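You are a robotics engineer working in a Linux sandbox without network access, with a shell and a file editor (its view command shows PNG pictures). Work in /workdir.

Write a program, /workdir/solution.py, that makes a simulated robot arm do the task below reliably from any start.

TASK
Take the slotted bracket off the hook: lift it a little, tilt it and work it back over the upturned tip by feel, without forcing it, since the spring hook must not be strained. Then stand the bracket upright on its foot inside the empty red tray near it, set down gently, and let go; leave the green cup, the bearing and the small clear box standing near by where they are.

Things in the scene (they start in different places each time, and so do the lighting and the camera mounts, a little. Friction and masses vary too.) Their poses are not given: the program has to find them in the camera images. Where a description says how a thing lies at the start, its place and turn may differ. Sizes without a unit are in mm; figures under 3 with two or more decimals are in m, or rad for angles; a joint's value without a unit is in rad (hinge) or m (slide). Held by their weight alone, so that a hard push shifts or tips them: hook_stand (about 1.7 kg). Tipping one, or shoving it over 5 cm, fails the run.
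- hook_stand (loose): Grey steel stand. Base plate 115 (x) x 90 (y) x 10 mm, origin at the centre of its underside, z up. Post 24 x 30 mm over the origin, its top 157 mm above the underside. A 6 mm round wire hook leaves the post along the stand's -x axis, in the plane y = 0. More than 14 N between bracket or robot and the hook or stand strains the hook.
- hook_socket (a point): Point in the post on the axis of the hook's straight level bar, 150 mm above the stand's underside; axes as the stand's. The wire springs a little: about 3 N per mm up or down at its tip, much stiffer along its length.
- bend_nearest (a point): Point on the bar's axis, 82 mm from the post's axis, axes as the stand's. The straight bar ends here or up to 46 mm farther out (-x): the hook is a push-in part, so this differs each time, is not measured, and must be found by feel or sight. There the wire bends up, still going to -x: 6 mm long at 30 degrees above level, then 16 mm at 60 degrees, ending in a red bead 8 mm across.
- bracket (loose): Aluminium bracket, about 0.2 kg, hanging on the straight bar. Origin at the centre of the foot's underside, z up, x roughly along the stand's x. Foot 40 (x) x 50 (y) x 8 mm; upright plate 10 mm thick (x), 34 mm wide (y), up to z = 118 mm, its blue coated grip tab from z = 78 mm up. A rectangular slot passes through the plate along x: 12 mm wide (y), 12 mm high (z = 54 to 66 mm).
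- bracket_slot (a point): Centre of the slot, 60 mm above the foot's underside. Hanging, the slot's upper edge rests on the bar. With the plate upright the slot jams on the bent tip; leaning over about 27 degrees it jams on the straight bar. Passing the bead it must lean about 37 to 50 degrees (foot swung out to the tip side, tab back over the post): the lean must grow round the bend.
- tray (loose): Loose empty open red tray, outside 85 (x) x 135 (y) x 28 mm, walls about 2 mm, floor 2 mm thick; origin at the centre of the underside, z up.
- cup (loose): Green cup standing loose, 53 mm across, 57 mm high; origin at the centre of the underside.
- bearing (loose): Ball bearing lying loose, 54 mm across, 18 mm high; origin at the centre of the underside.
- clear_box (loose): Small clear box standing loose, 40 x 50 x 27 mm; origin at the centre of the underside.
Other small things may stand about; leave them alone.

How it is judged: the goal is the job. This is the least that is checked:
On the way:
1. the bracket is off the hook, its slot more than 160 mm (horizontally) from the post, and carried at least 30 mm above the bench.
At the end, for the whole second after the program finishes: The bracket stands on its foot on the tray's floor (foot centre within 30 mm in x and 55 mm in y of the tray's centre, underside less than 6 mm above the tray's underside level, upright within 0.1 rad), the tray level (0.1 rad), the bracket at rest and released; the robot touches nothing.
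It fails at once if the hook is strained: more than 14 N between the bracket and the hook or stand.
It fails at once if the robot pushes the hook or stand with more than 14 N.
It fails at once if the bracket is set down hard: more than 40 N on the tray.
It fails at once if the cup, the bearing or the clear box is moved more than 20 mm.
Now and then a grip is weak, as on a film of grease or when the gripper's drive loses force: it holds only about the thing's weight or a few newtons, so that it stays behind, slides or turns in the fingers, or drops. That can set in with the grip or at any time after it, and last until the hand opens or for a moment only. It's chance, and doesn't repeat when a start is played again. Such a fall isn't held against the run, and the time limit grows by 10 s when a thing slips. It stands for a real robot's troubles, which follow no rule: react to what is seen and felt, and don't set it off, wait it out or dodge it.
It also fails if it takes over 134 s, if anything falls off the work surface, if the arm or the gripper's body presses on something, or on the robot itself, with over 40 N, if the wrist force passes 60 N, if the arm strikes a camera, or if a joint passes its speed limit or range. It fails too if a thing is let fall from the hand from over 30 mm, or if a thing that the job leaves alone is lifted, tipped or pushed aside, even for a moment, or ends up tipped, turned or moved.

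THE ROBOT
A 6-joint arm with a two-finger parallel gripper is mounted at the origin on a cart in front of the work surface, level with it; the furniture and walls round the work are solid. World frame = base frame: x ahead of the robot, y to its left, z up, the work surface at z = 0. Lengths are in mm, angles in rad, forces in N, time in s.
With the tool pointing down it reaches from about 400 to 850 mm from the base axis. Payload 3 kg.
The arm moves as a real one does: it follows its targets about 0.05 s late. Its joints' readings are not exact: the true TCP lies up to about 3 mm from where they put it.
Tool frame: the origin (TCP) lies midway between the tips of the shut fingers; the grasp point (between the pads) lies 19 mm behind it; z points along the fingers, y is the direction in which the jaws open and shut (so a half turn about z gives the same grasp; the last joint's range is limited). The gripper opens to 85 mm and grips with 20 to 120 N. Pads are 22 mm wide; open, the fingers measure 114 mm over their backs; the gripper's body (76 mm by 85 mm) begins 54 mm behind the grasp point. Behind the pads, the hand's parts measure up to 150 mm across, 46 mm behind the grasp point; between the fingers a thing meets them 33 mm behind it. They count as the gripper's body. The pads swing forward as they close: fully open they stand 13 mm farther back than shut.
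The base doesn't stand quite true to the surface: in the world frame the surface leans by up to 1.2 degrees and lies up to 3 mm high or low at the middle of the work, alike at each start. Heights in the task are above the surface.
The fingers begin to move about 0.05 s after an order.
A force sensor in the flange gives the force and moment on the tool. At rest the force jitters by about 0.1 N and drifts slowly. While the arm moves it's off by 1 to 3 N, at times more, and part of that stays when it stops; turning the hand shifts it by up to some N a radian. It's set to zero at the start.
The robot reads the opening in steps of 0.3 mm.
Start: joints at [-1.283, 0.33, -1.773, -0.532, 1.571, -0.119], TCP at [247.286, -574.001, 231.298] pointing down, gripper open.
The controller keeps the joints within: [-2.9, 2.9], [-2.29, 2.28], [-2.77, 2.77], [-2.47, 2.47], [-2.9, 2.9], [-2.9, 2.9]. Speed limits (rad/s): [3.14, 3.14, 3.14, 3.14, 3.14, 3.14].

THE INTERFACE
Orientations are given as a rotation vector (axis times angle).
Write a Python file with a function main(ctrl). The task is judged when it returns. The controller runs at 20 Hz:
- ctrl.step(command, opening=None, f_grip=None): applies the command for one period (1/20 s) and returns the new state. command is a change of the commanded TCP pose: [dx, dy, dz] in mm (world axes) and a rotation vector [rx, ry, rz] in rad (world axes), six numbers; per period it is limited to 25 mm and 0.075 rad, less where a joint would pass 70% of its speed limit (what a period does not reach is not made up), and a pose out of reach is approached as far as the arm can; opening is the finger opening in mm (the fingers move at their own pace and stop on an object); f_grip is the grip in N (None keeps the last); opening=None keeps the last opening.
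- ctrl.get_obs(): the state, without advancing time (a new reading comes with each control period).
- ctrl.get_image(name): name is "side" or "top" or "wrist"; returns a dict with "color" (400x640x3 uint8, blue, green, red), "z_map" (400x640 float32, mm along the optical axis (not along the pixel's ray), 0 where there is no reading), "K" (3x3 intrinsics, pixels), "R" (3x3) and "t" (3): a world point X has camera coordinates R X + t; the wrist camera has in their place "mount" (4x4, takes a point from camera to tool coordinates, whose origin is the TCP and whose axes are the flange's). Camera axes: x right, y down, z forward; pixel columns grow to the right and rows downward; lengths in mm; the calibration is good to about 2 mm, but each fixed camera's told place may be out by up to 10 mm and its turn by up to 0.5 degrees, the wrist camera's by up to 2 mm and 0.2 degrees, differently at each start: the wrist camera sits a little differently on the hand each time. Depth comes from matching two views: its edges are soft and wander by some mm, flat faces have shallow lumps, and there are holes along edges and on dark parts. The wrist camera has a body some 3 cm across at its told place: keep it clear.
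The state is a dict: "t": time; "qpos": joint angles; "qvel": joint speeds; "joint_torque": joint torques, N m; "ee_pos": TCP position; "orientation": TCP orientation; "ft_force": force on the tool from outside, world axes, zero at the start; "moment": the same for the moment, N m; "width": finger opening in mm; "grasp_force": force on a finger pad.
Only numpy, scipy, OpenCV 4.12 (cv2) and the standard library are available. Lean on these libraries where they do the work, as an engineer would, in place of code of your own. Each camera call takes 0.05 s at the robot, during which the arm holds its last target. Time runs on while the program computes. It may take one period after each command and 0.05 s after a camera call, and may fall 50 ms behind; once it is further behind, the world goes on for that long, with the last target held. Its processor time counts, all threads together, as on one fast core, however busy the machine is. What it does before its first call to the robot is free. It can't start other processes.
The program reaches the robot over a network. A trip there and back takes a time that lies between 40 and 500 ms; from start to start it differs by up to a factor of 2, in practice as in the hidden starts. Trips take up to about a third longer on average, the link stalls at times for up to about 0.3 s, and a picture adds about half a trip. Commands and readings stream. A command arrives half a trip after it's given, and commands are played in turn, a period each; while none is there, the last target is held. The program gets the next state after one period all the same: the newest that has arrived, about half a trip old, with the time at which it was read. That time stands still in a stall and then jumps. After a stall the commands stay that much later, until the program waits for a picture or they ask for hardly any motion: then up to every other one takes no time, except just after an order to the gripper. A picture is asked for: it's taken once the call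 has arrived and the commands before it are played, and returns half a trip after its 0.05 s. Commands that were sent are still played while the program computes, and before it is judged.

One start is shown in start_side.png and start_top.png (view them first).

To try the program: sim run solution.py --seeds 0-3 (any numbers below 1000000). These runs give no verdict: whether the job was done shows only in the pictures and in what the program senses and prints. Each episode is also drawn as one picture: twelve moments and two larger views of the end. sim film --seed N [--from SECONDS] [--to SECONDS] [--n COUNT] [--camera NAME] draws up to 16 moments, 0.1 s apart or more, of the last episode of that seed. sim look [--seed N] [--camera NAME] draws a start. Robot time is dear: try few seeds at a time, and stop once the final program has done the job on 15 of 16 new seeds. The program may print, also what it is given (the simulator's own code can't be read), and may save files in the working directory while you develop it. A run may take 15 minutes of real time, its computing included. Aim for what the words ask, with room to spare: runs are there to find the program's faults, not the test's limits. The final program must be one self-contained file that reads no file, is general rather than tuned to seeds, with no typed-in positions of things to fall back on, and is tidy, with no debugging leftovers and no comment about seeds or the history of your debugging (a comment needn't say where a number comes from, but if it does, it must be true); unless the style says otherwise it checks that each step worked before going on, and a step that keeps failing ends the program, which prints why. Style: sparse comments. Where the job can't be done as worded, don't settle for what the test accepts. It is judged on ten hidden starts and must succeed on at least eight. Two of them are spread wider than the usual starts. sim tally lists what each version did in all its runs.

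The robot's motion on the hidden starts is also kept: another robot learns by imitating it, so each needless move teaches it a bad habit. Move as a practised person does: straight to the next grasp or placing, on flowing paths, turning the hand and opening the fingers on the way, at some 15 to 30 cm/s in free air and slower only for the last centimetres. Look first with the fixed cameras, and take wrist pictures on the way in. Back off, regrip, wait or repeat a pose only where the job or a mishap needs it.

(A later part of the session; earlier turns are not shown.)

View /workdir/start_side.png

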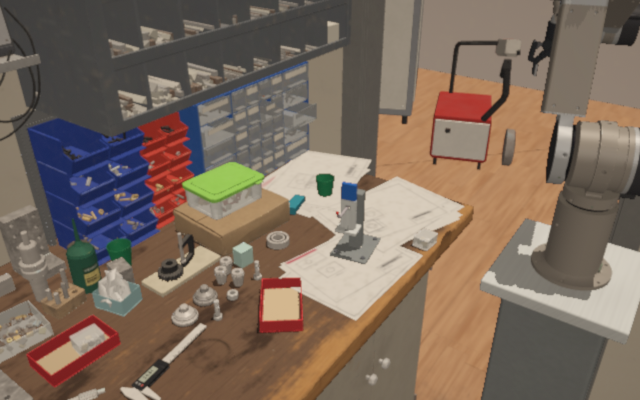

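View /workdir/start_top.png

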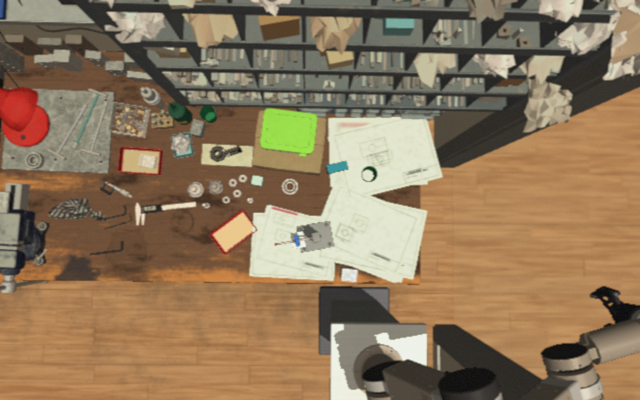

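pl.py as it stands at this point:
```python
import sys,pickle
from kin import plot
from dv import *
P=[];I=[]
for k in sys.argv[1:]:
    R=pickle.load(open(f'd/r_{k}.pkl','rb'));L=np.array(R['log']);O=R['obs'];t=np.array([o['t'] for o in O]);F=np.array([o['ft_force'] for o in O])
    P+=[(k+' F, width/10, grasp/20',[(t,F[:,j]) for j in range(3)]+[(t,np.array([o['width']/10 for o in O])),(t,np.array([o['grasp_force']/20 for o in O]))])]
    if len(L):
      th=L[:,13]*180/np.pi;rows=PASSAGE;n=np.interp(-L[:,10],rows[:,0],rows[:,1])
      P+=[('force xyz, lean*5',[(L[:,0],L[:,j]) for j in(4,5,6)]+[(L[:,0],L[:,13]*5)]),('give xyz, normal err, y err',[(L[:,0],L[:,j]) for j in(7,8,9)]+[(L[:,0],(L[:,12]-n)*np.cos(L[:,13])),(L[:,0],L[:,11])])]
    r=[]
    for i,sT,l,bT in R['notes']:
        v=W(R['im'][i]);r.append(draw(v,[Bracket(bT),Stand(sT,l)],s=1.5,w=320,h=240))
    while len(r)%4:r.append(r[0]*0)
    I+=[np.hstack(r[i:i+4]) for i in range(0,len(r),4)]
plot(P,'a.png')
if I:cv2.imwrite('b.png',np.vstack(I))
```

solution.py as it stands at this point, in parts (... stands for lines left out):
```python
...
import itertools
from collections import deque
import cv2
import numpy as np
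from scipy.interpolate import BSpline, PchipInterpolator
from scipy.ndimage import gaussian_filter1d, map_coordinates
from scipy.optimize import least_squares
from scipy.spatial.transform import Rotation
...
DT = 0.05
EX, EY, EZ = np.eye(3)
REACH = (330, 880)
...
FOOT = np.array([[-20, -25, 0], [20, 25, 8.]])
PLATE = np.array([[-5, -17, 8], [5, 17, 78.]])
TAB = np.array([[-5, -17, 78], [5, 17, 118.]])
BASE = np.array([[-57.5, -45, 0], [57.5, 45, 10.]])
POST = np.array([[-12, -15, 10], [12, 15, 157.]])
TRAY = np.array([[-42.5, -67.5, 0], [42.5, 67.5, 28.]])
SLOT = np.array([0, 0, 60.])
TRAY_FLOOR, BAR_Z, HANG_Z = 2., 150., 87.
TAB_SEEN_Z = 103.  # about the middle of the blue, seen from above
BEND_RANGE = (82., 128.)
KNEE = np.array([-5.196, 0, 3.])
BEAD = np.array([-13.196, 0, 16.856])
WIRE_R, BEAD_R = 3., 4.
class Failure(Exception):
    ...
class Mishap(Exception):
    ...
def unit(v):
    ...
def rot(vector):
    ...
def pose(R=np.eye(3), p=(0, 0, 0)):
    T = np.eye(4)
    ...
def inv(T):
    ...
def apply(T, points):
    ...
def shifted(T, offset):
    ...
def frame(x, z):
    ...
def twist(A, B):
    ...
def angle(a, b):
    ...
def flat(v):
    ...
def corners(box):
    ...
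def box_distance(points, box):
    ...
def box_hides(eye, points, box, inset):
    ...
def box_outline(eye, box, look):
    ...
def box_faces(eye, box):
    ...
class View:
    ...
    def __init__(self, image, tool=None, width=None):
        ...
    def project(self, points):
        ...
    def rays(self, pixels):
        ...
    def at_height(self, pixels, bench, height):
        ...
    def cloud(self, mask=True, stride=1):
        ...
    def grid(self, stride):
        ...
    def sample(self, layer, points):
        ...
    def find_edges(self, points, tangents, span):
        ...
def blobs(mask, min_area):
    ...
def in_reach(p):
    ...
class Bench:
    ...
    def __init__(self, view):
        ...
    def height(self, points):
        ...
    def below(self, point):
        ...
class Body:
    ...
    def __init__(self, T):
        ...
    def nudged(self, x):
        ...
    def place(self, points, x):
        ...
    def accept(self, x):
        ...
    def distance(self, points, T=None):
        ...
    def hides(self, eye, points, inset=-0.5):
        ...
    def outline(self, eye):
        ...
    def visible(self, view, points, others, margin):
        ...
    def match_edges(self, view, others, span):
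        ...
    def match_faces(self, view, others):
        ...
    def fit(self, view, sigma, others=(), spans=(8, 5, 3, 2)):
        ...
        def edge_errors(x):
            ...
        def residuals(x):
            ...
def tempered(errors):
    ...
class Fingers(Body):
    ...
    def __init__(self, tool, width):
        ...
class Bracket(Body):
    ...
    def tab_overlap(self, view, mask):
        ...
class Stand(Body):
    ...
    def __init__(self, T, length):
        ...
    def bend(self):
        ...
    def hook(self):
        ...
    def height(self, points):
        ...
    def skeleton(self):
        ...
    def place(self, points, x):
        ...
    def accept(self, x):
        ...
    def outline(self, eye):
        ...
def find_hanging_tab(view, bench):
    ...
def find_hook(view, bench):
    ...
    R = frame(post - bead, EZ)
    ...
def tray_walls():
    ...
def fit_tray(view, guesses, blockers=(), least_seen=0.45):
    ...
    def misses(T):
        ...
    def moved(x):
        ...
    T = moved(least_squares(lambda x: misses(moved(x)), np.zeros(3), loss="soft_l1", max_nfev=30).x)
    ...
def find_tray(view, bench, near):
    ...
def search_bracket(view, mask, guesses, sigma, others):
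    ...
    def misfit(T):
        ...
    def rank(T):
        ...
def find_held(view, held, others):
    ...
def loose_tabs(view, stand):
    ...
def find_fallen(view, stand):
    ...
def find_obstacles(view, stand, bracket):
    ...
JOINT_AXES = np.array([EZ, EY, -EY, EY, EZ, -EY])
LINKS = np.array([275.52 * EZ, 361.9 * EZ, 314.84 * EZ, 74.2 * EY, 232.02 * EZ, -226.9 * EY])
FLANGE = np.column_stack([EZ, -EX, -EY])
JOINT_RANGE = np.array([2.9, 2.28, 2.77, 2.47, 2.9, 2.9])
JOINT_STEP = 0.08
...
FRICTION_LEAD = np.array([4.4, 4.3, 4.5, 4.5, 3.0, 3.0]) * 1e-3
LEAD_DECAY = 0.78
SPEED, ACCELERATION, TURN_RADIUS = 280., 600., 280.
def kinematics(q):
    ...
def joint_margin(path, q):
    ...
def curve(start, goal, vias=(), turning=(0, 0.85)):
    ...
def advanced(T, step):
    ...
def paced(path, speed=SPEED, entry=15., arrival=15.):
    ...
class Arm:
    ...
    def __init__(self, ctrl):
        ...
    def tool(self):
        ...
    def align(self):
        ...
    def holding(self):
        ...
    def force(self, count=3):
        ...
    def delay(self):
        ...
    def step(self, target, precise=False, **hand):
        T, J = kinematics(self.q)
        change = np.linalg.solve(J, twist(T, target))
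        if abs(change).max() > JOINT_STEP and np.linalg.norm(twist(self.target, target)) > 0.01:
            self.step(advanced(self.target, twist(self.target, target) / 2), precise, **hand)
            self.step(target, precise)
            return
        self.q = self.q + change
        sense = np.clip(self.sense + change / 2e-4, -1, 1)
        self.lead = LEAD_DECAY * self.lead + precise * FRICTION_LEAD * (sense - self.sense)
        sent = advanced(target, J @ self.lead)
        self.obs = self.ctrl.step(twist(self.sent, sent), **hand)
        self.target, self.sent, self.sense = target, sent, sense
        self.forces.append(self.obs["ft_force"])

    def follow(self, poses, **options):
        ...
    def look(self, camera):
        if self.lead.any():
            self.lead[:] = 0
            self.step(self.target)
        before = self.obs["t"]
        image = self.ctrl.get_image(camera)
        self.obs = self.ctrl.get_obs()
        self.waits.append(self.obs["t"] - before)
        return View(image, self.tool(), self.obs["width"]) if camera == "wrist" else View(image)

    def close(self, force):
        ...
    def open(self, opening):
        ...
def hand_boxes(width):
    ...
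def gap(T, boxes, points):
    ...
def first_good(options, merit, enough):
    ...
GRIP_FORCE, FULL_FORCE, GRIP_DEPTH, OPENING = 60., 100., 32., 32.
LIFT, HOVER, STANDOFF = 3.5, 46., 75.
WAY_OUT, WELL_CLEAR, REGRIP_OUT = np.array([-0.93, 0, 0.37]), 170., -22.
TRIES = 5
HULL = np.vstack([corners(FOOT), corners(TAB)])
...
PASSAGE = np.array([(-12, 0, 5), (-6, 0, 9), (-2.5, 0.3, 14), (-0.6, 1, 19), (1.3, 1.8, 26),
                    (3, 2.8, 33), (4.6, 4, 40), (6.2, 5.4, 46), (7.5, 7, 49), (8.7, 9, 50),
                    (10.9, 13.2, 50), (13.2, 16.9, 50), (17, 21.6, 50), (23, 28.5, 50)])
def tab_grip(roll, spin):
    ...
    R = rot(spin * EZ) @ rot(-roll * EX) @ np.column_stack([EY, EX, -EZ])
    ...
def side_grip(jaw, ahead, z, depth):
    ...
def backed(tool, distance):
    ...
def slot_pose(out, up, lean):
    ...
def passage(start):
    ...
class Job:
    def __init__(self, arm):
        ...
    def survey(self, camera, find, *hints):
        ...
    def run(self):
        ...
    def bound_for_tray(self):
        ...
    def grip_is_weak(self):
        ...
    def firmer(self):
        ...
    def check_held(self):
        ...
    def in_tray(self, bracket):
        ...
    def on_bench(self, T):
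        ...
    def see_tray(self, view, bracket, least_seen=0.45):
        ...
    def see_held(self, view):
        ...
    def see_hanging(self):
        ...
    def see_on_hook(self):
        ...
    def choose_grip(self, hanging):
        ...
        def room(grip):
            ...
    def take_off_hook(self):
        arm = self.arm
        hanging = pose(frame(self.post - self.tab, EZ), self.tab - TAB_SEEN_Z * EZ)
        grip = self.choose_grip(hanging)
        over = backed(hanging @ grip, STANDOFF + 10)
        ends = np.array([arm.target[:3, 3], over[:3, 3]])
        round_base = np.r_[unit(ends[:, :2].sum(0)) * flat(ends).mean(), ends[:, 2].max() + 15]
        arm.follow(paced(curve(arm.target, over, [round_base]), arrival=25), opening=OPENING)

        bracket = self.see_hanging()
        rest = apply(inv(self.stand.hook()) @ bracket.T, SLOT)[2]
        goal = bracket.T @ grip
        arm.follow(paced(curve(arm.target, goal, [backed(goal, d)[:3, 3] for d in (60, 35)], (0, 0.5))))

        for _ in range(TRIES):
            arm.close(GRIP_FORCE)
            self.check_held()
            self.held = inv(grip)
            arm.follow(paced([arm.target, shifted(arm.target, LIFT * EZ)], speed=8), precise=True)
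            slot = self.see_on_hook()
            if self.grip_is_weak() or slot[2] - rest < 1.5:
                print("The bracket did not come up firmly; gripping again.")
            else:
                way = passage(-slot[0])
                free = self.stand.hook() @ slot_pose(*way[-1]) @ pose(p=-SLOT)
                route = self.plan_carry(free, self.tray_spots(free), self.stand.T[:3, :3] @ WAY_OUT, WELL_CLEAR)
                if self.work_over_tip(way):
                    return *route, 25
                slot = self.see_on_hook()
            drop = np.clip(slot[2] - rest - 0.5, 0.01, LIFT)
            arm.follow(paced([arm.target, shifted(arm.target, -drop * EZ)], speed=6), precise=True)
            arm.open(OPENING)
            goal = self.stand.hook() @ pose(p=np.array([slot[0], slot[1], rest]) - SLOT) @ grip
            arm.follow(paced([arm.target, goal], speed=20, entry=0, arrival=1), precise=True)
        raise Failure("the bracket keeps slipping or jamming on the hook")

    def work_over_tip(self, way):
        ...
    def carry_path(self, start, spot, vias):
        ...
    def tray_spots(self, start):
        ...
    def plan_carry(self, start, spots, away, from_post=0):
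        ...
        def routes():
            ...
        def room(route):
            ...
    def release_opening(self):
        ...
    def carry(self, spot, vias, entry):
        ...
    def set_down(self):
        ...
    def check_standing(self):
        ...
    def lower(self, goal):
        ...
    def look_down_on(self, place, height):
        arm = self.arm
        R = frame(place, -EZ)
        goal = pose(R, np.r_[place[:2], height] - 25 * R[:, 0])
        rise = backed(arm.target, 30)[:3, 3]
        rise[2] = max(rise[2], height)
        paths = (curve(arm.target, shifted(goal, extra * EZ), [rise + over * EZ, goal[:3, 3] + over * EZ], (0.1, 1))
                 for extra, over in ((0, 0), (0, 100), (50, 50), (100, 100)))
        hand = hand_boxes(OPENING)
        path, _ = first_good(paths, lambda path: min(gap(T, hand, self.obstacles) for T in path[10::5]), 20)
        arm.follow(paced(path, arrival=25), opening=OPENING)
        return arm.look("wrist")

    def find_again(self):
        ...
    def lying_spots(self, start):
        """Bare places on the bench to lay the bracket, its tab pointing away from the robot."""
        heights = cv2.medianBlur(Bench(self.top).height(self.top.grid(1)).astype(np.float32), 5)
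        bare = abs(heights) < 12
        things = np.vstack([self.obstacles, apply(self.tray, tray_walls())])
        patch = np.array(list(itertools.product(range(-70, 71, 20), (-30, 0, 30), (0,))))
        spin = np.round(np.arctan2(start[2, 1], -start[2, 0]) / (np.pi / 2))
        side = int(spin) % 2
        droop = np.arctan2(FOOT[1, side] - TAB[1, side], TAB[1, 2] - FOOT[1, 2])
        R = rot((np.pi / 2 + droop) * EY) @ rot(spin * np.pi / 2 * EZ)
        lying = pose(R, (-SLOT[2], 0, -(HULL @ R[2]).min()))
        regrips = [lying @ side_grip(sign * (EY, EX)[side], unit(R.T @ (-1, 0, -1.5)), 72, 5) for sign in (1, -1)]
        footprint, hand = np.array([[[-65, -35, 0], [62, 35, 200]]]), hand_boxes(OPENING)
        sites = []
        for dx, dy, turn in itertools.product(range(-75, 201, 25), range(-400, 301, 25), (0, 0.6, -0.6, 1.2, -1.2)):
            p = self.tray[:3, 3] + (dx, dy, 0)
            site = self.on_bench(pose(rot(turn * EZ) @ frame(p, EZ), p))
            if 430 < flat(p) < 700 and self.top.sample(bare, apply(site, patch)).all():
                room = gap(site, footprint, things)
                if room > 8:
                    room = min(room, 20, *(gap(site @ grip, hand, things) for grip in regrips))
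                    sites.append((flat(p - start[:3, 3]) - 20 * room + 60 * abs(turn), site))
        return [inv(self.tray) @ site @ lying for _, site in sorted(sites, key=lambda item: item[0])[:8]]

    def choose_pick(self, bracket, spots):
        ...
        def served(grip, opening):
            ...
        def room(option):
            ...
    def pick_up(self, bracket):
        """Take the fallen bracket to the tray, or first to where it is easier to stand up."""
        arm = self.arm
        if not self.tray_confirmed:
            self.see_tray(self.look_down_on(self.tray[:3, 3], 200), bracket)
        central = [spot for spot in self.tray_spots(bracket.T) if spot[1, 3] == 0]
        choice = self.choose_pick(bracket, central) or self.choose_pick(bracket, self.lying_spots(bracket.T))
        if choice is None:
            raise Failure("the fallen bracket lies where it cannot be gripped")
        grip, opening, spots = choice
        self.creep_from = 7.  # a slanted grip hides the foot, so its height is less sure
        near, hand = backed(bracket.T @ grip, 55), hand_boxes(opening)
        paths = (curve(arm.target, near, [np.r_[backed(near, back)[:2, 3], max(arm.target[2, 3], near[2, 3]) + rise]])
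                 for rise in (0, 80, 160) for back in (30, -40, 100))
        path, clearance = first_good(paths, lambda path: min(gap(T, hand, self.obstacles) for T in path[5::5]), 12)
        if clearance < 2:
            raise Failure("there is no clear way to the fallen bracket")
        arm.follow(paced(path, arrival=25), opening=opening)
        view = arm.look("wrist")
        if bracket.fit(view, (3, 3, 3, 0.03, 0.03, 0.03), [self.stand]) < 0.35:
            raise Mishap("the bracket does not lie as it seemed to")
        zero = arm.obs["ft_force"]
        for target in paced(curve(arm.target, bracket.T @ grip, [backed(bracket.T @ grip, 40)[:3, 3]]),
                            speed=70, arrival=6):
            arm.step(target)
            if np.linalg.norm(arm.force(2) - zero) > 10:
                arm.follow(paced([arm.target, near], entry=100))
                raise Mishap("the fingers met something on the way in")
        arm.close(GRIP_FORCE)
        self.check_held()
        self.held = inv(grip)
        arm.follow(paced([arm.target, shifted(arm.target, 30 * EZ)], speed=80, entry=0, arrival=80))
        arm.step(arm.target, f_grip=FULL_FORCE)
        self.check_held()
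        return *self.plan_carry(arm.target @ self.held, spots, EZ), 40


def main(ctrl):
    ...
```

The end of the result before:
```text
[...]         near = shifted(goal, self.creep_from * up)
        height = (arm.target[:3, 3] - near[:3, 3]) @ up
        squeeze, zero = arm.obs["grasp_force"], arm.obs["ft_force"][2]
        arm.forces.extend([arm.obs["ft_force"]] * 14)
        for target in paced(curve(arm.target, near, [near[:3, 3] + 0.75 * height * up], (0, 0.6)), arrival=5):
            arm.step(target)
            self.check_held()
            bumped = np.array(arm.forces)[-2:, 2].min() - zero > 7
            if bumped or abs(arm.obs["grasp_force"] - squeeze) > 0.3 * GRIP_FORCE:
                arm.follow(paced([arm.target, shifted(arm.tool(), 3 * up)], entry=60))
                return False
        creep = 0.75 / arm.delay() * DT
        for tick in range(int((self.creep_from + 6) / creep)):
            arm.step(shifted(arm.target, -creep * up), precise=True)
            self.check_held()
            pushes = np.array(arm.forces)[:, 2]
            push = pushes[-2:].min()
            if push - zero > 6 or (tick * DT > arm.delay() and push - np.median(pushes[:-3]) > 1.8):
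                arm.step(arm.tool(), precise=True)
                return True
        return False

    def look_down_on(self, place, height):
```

```bash
cd /workdir; python3 - <<'E'
def rep(a,b):
    global s
    assert a in s,a
    s=s.replace(a,b)
s=open('p2.py').read()
rep("STANDOFF + 10","STANDOFF");rep("46., 75.","46., 85.")
rep("        self.obs = self.ctrl.step(","        before = self.obs[\"t\"]\n        self.obs = self.ctrl.step(")
rep('''        self.forces.append(self.obs["ft_force"])''','''        if self.obs["t"] > before:
            self.forces.append(self.obs["ft_force"])''')
rep("shifted(goal, extra * EZ), [rise","shifted(goal, extra * EZ),\n                       [rise")
rep("range(-400, 301, 25), (0,","range(-400, 301, 25),\n                                              (0,")
rep("        paths = (curve(arm.target, near, [np.r_[backed(near, back)[:2, 3], max(arm.target[2, 3], near[2, 3]) + rise]])","        level = max(arm.target[2, 3], near[2, 3])\n        paths = (curve(arm.target, near, [np.r_[backed(near, back)[:2, 3], level + rise]])")
open('p2.py','w').write(s)
E
cat p1.py p2.py p3.py > dev.py; cat p1.py p2.py | grep -v '#DBG' > solution.py; grep -n "NOTE\|LOG\|print" solution.py; sim run solution.py --seeds 500-515 | grep -v printed | sed 's/(forces smoothed.*limit)//'
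```

```text
848:                print(f"Mishap: {mishap}.")
949:                print("The bracket did not come up firmly; gripping again.")
991:                    print(f"The bracket {trouble} on the hook; gripping again.")
1164:        footprint, hand = np.array([[[-65, -35, 0], [62, 35, 200]]]), hand_boxes(OPENING)
1171:                room = gap(site, footprint, things)
1259:        print("The bracket stands in the tray.")
1261:        print(f"Stopped: {failure}.")
seed 500: ran (22.77 s, 0.21 s of it while the program computed)
  peaks : {'wrist_N': 7.44, 'joint_speed': 0.33}
    The bracket stands in the tray.
seed 501: ran (22.97 s, 0.21 s of it while the program computed)
  peaks : {'wrist_N': 10.18, 'joint_speed': 0.4}
    The bracket stands in the tray.
seed 502: ran (24.52 s, 0.28 s of it while the program computed)
  peaks : {'wrist_N': 10.43, 'joint_speed': 0.31}
    The bracket stands in the tray.
seed 503: ran (22.88 s, 0.28 s of it while the program computed)
  peaks : {'wrist_N': 9.35, 'joint_speed': 0.25}
    The bracket stands in the tray.
seed 504: ran (23.72 s, 0.26 s of it while the program computed)
  peaks : {'wrist_N': 18.98, 'joint_speed': 0.24}
    The bracket stands in the tray.
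seed 505: ran (24.34 s, 0.14 s of it while the program computed)
  peaks : {'wrist_N': 7.84, 'joint_speed': 0.26}
    The bracket stands in the tray.
seed 506: ran (22.81 s, 0.15 s of it while the program computed)
  peaks : {'wrist_N': 7.82, 'joint_speed': 0.33}
    The bracket stands in the tray.
seed 507: ran (22.12 s, 0.28 s of it while the program computed)
  peaks : {'wrist_N': 9.49, 'joint_speed': 0.25}
    The bracket stands in the tray.
seed 508: ran (29.54 s, 0.22 s of it while the program computed)
  peaks : {'wrist_N': 3.43, 'joint_speed': 0.29}
    The bracket did not come up firmly; gripping again.
    The bracket stands in the tray.
seed 509: ran (23.42 s, 0.14 s of it while the program computed)
  peaks : {'wrist_N': 11.67, 'joint_speed': 0.34}
    The bracket stands in the tray.
seed 510: ran (38.11 s, 0.42 s of it while the program computed)
  peaks : {'wrist_N': 9.73, 'joint_speed': 0.24}
    The bracket did not come up firmly; gripping again.
    The bracket came loose on the hook; gripping again.
    The bracket stands in the tray.
seed 511: ran (24.6 s, 0.26 s of it while the program computed)
  peaks : {'wrist_N': 11.85, 'joint_speed': 0.25}
    The bracket stands in the tray.
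seed 512: ran (24.83 s, 0.28 s of it while the program computed)
  peaks : {'wrist_N': 10.69, 'joint_speed': 0.27}
    The bracket stands in the tray.
seed 513: ran (23.66 s, 0.27 s of it while the program computed)
  peaks : {'wrist_N': 9.71, 'joint_speed': 0.23}
    The bracket stands in the tray.
seed 514: ran (24.02 s, 0.28 s of it while the program computed)
  peaks : {'wrist_N': 8.28, 'joint_speed': 0.24}
    The bracket stands in the tray.
seed 515: ran (26.59 s, 0.26 s of it while the program computed)
  peaks : {'wrist_N': 12.18, 'joint_speed': 0.36}
    The bracket did not come up firmly; gripping again.
    The bracket stands in the tray.
seed 500 drawn, picture: /workdir/pics/film_107_500.png
seed 501 drawn, picture: /workdir/pics/film_107_501.png
seed 502 drawn, picture: /workdir/pics/film_107_502.png
seed 503 drawn, picture: /workdir/pics/film_107_503.png
seed 504 drawn, picture: /workdir/pics/film_107_504.png
seed 505 drawn, picture: /workdir/pics/film_107_505.png
seed 506 drawn, picture: /workdir/pics/film_107_506.png
seed 507 drawn, picture: /workdir/pics/film_107_507.png
seed 508 drawn, picture: /workdir/pics/film_107_508.png
seed 509 drawn, picture: /workdir/pics/film_107_509.png
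seed 510 drawn, picture: /workdir/pics/film_107_510.png
seed 511 drawn, picture: /workdir/pics/film_107_511.png
seed 512 drawn, picture: /workdir/pics/film_107_512.png
seed 513 drawn, picture: /workdir/pics/film_107_513.png
seed 514 drawn, picture: /workdir/pics/film_107_514.png
seed 515 drawn, picture: /workdir/pics/film_107_515.png
16 run
```

```bash
cd /workdir; python3 - <<'E'
import cv2,numpy as np
I=[]
for s in range(500,516):
    m=cv2.imread(f'pics/film_107_{s}.png');I.append(np.hstack([cv2.resize(m[695:1035,130:530],(282,240)),cv2.resize(m[830:980,790:1020],(368,240),interpolation=cv2.INTER_CUBIC)]))
I+=[I[0]*0]*2
cv2.imwrite('b.png',np.vstack([np.hstack(I[i:i+3]) for i in range(0,18,3)]))
E
sim film --seed 508 --from 25 --to 29.4 --n 12 --camera wrist | tee o.txt; cp $(grep -o '/workdir/[^ ]*png' o.txt|head -1) c.png; for s in 504 508; do sim run dev.py --seeds $s | cut -c1-150 | tee -a o.txt; done; python3 pl.py $(grep -o 'key [0-9]*' o.txt | cut -d' ' -f2 | tr '\n' ' ') 2>&1 >/dev/null --help 2>/dev/null; true
```

View /workdir/b.png

View /workdir/c.png

```text
picture: /workdir/pics/part_0_508.png
seed 504: ran (27.3 s, 0.38 s of it while the program computed)
  peaks (forces smoothed over 0.04 s; joint_speed as a share of its limit): {'wrist_N': 10.95, 'joint_speed': 0.24}
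  printed:
    4.5 hang L=122.4 slot [75.9 -0.3 -3.  -0.2 -0.2  1.7] hand [  0.9  -0.1 -39.2  -0.7   0.2   1.6] w 32.1 g 0
      tray miss 0.02 [ 2.4  -6.13 -0.07 -0.    0.   -0.01]
    7.1 on hook L=122.7 slot [73.9 -0.9  0.1 -1.2  0.   1.6] hand [-1.4 -1.1 59.5 -1.   0.2 -0.1] w 9.4 g 35
    The bracket did not come up firmly; gripping again.
    10.5 on hook L=122.9 slot [73.9 -1.6  0.5 -0.8  0.4 -0.1] hand [-1.7 -0.4 60.5 -0.7  0.5 -0.2] w 9.0 g 60
      route 19 (array([0., 0., 2.]), array([13.69, 44.31, 18.82]))
    21.2 hover L=122.9 slot [-135.  -178.9  -40.6    1.3    0.2   27.9] hand [-1.6  0.  60.2  0.4  0.6 -0.2] w 9.0 g 60
      tray miss 0.13 [-2.75 -0.42  0.01  0.   -0.    0.  ]
      touch [-0.01  0.77  0.19] delay 0.37
    25.8 end 0.92 [   0.98   -1.61    2.15    0.44    0.22 -179.37] L=122.9 slot [-132.3 -180.5  -87.6    0.4    0.2   28.6] hand [-1.3  1.2 -4.7  0.8
    The bracket stands in the tray.
    key 24225 max felt 1.9 give [0. 0. 0.] qmax [1.28 0.51 2.43 1.59 2.43 0.43]
seed 504 drawn, picture: /workdir/pics/film_108_504.png
1 run
seed 508: ran (25.7 s, 0.16 s of it while the program computed)
  peaks (forces smoothed over 0.04 s; joint_speed as a share of its limit): {'wrist_N': 11.4, 'joint_speed': 0.29}
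  printed:
    5.4 hang L=110.8 slot [52.8  0.1 -3.5  0.  -0.3  2.3] hand [  0.8  15.5 -28.2  -0.5  -0.    3.2] w 32.1 g 0
      tray miss 0.04 [-8.41 -7.78  0.01  0.   -0.    0.02]
    8.5 on hook L=111.0 slot [54.  -0.6 -0.9  0.1 -0.1  2.3] hand [ 1.3 -0.7 58.7 -0.   0.1 -0.1] w 9.0 g 60
      route 19 (array([0., 0., 2.]), array([17.14, 43.17, 18.62]))
    18.5 hover L=111.0 slot [-101.4 -159.7  -41.    -0.1    0.1   14. ] hand [ 1.3 -0.7 58.7 -0.1  0.  -0.1] w 9.0 g 60
      tray miss 0.16 [-0.27 -0.21  0.   -0.    0.   -0.  ]
      touch [-0.05  0.07  0.22] delay 0.56
    24.1 end 0.96 [  2.4    0.02   3.46   0.36   0.09 179.94] L=111.0 slot [-104.1 -160.9  -86.     0.4    0.1   13.9] hand [-0.9  0.5 -4.   0.4  0.1 
    The bracket stands in the tray.
    key 35702 max felt 1.3 give [0. 0. 0.] qmax [1.28 0.61 2.39 1.71 2.41 0.66]
seed 508 drawn, picture: /workdir/pics/film_109_508.png
1 run
```

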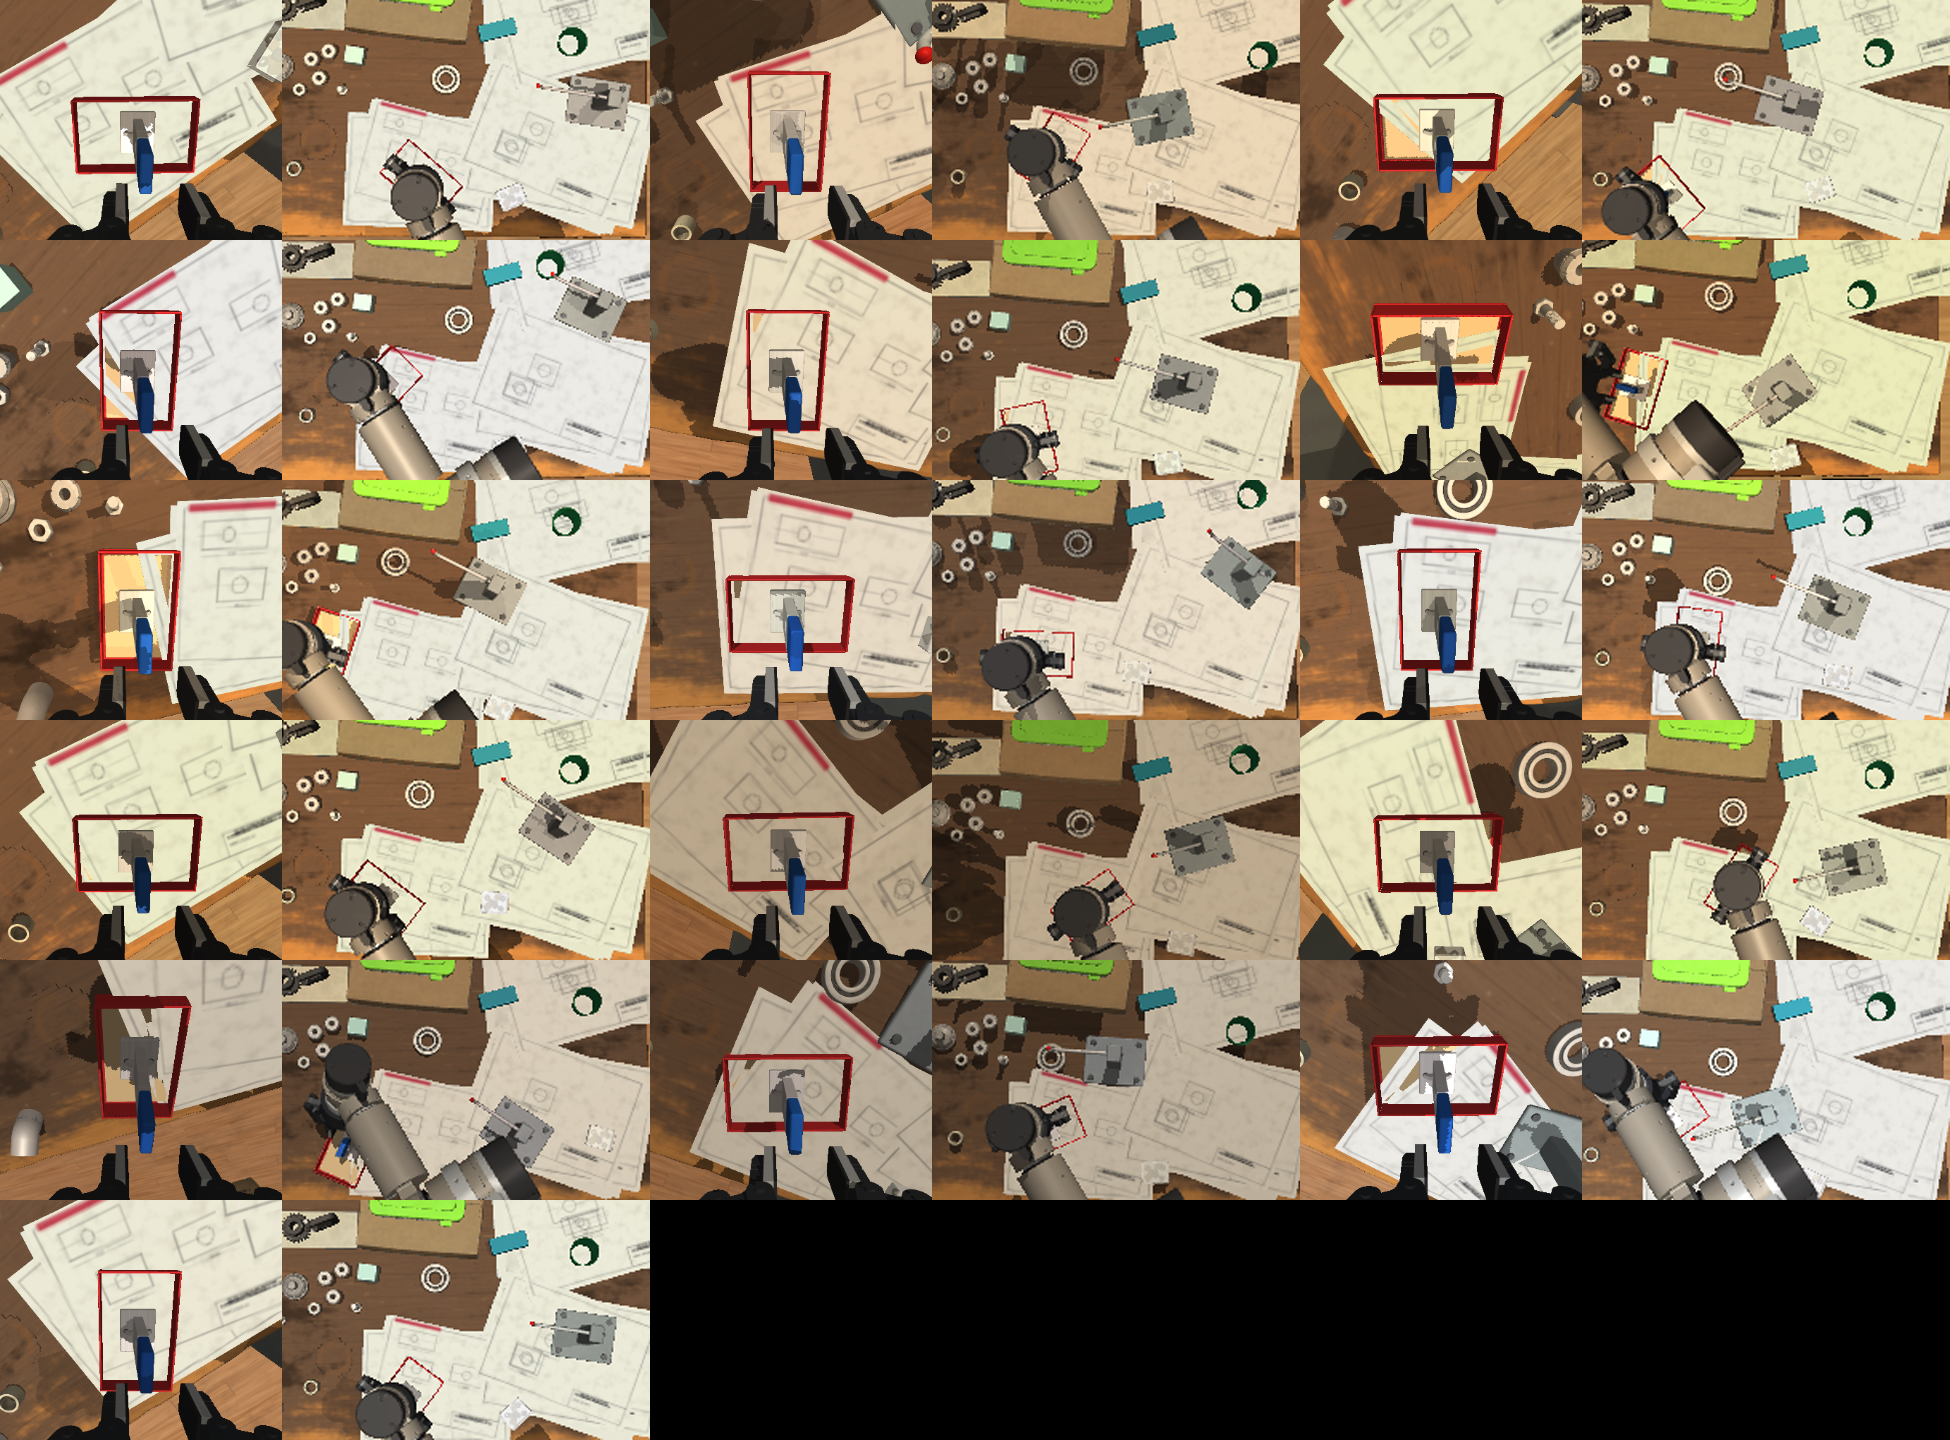

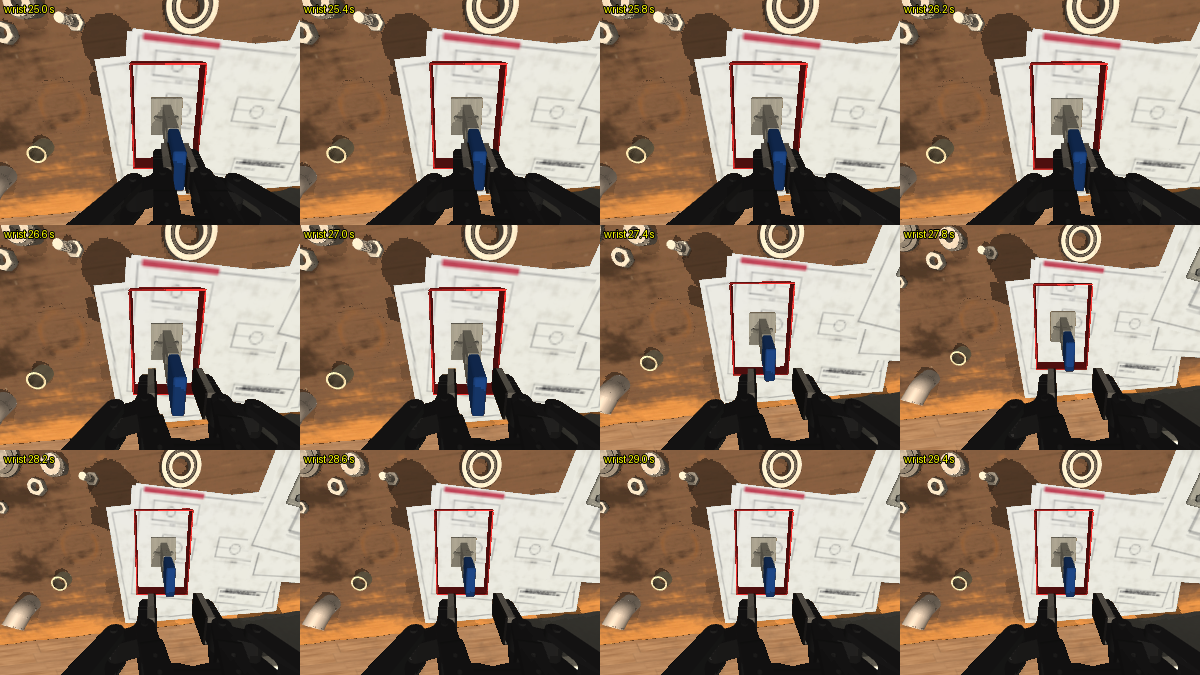

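View /workdir/pics/film_107_505.png

```bash
cd /workdir; sim tally | tail -25; for n in $(grep -oP '^\s*def \K\w+|^[A-Z_]+(?= =)' solution.py | sort -u); do [ $(grep -cw $n solution.py) -lt 2 ] && echo unused $n; done; grep -ni "seed\|pickle\|DBG" solution.py
```

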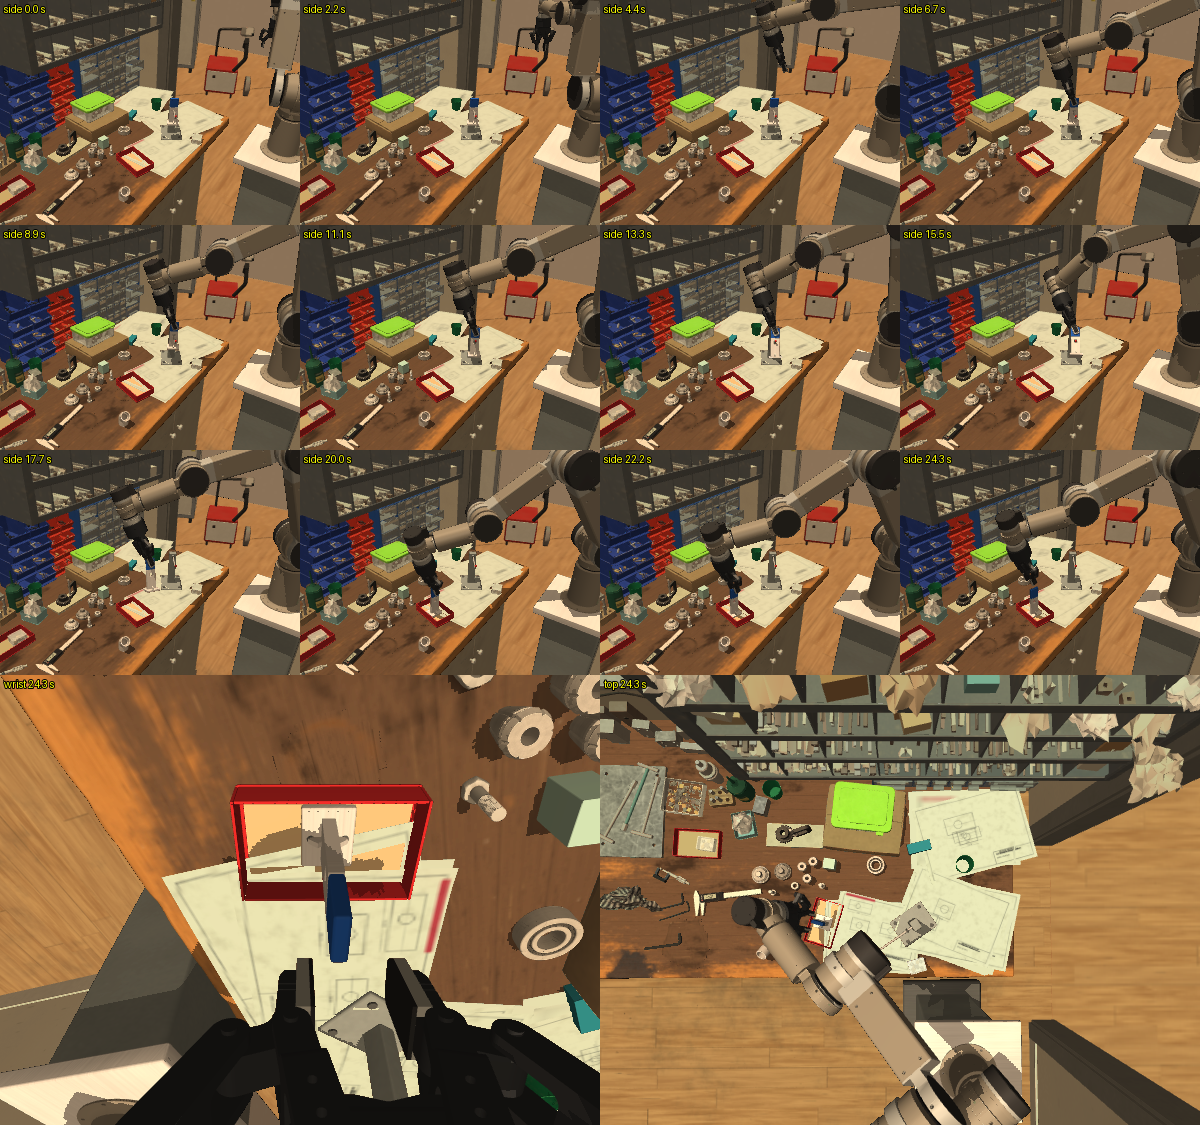

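```text
version 1, cap.py: 48 runs, on seeds 0-7,100-139; peak wrist force 0 N, highest fall 0 mm, largest shift of a thing to be left alone 0 mm
version 2, ex.py: 3 runs, on seeds 0-2; peak wrist force 3 N, highest fall 0 mm, largest shift of a thing to be left alone 0 mm
version 3, ex2.py: 1 runs, on seeds 4; peak wrist force 1 N, highest fall 0 mm, largest shift of a thing to be left alone 0 mm
version 4, dev.py: 3 runs, on seeds 0-2; peak wrist force 9 N, highest fall 0 mm, largest shift of a thing to be left alone 0 mm
version 5, dev.py: 14 runs, on seeds 2-15; peak wrist force 23 N, highest fall 0 mm, largest shift of a thing to be left alone 0 mm
version 6, devdrop.py: 6 runs, on seeds 1-6; peak wrist force 6 N, highest fall 109 mm, largest shift of a thing to be left alone 2 mm
version 7, devdrop.py: 6 runs, on seeds 1-6; peak wrist force 21 N, highest fall 91 mm, largest shift of a thing to be left alone 2 mm
version 8, devslip.py: 5 runs, on seeds 7-11; peak wrist force 11 N, highest fall 1 mm, largest shift of a thing to be left alone 0 mm
version 9, devdrop.py: 3 runs, on seeds 2-3,6; peak wrist force 36 N, highest fall 110 mm, largest shift of a thing to be left alone 1 mm
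version 10, devdrop.py: 2 runs, on seeds 6-7; peak wrist force 33 N, highest fall 94 mm, largest shift of a thing to be left alone 2 mm
version 11, solution.py as it stands: 16 runs, on seeds 500-515; peak wrist force 19 N, highest fall 0 mm, largest shift of a thing to be left alone 0 mm
version 12, dev.py: 2 runs, on seeds 504,508; peak wrist force 11 N, highest fall 0 mm, largest shift of a thing to be left alone 0 mm
unused main
```

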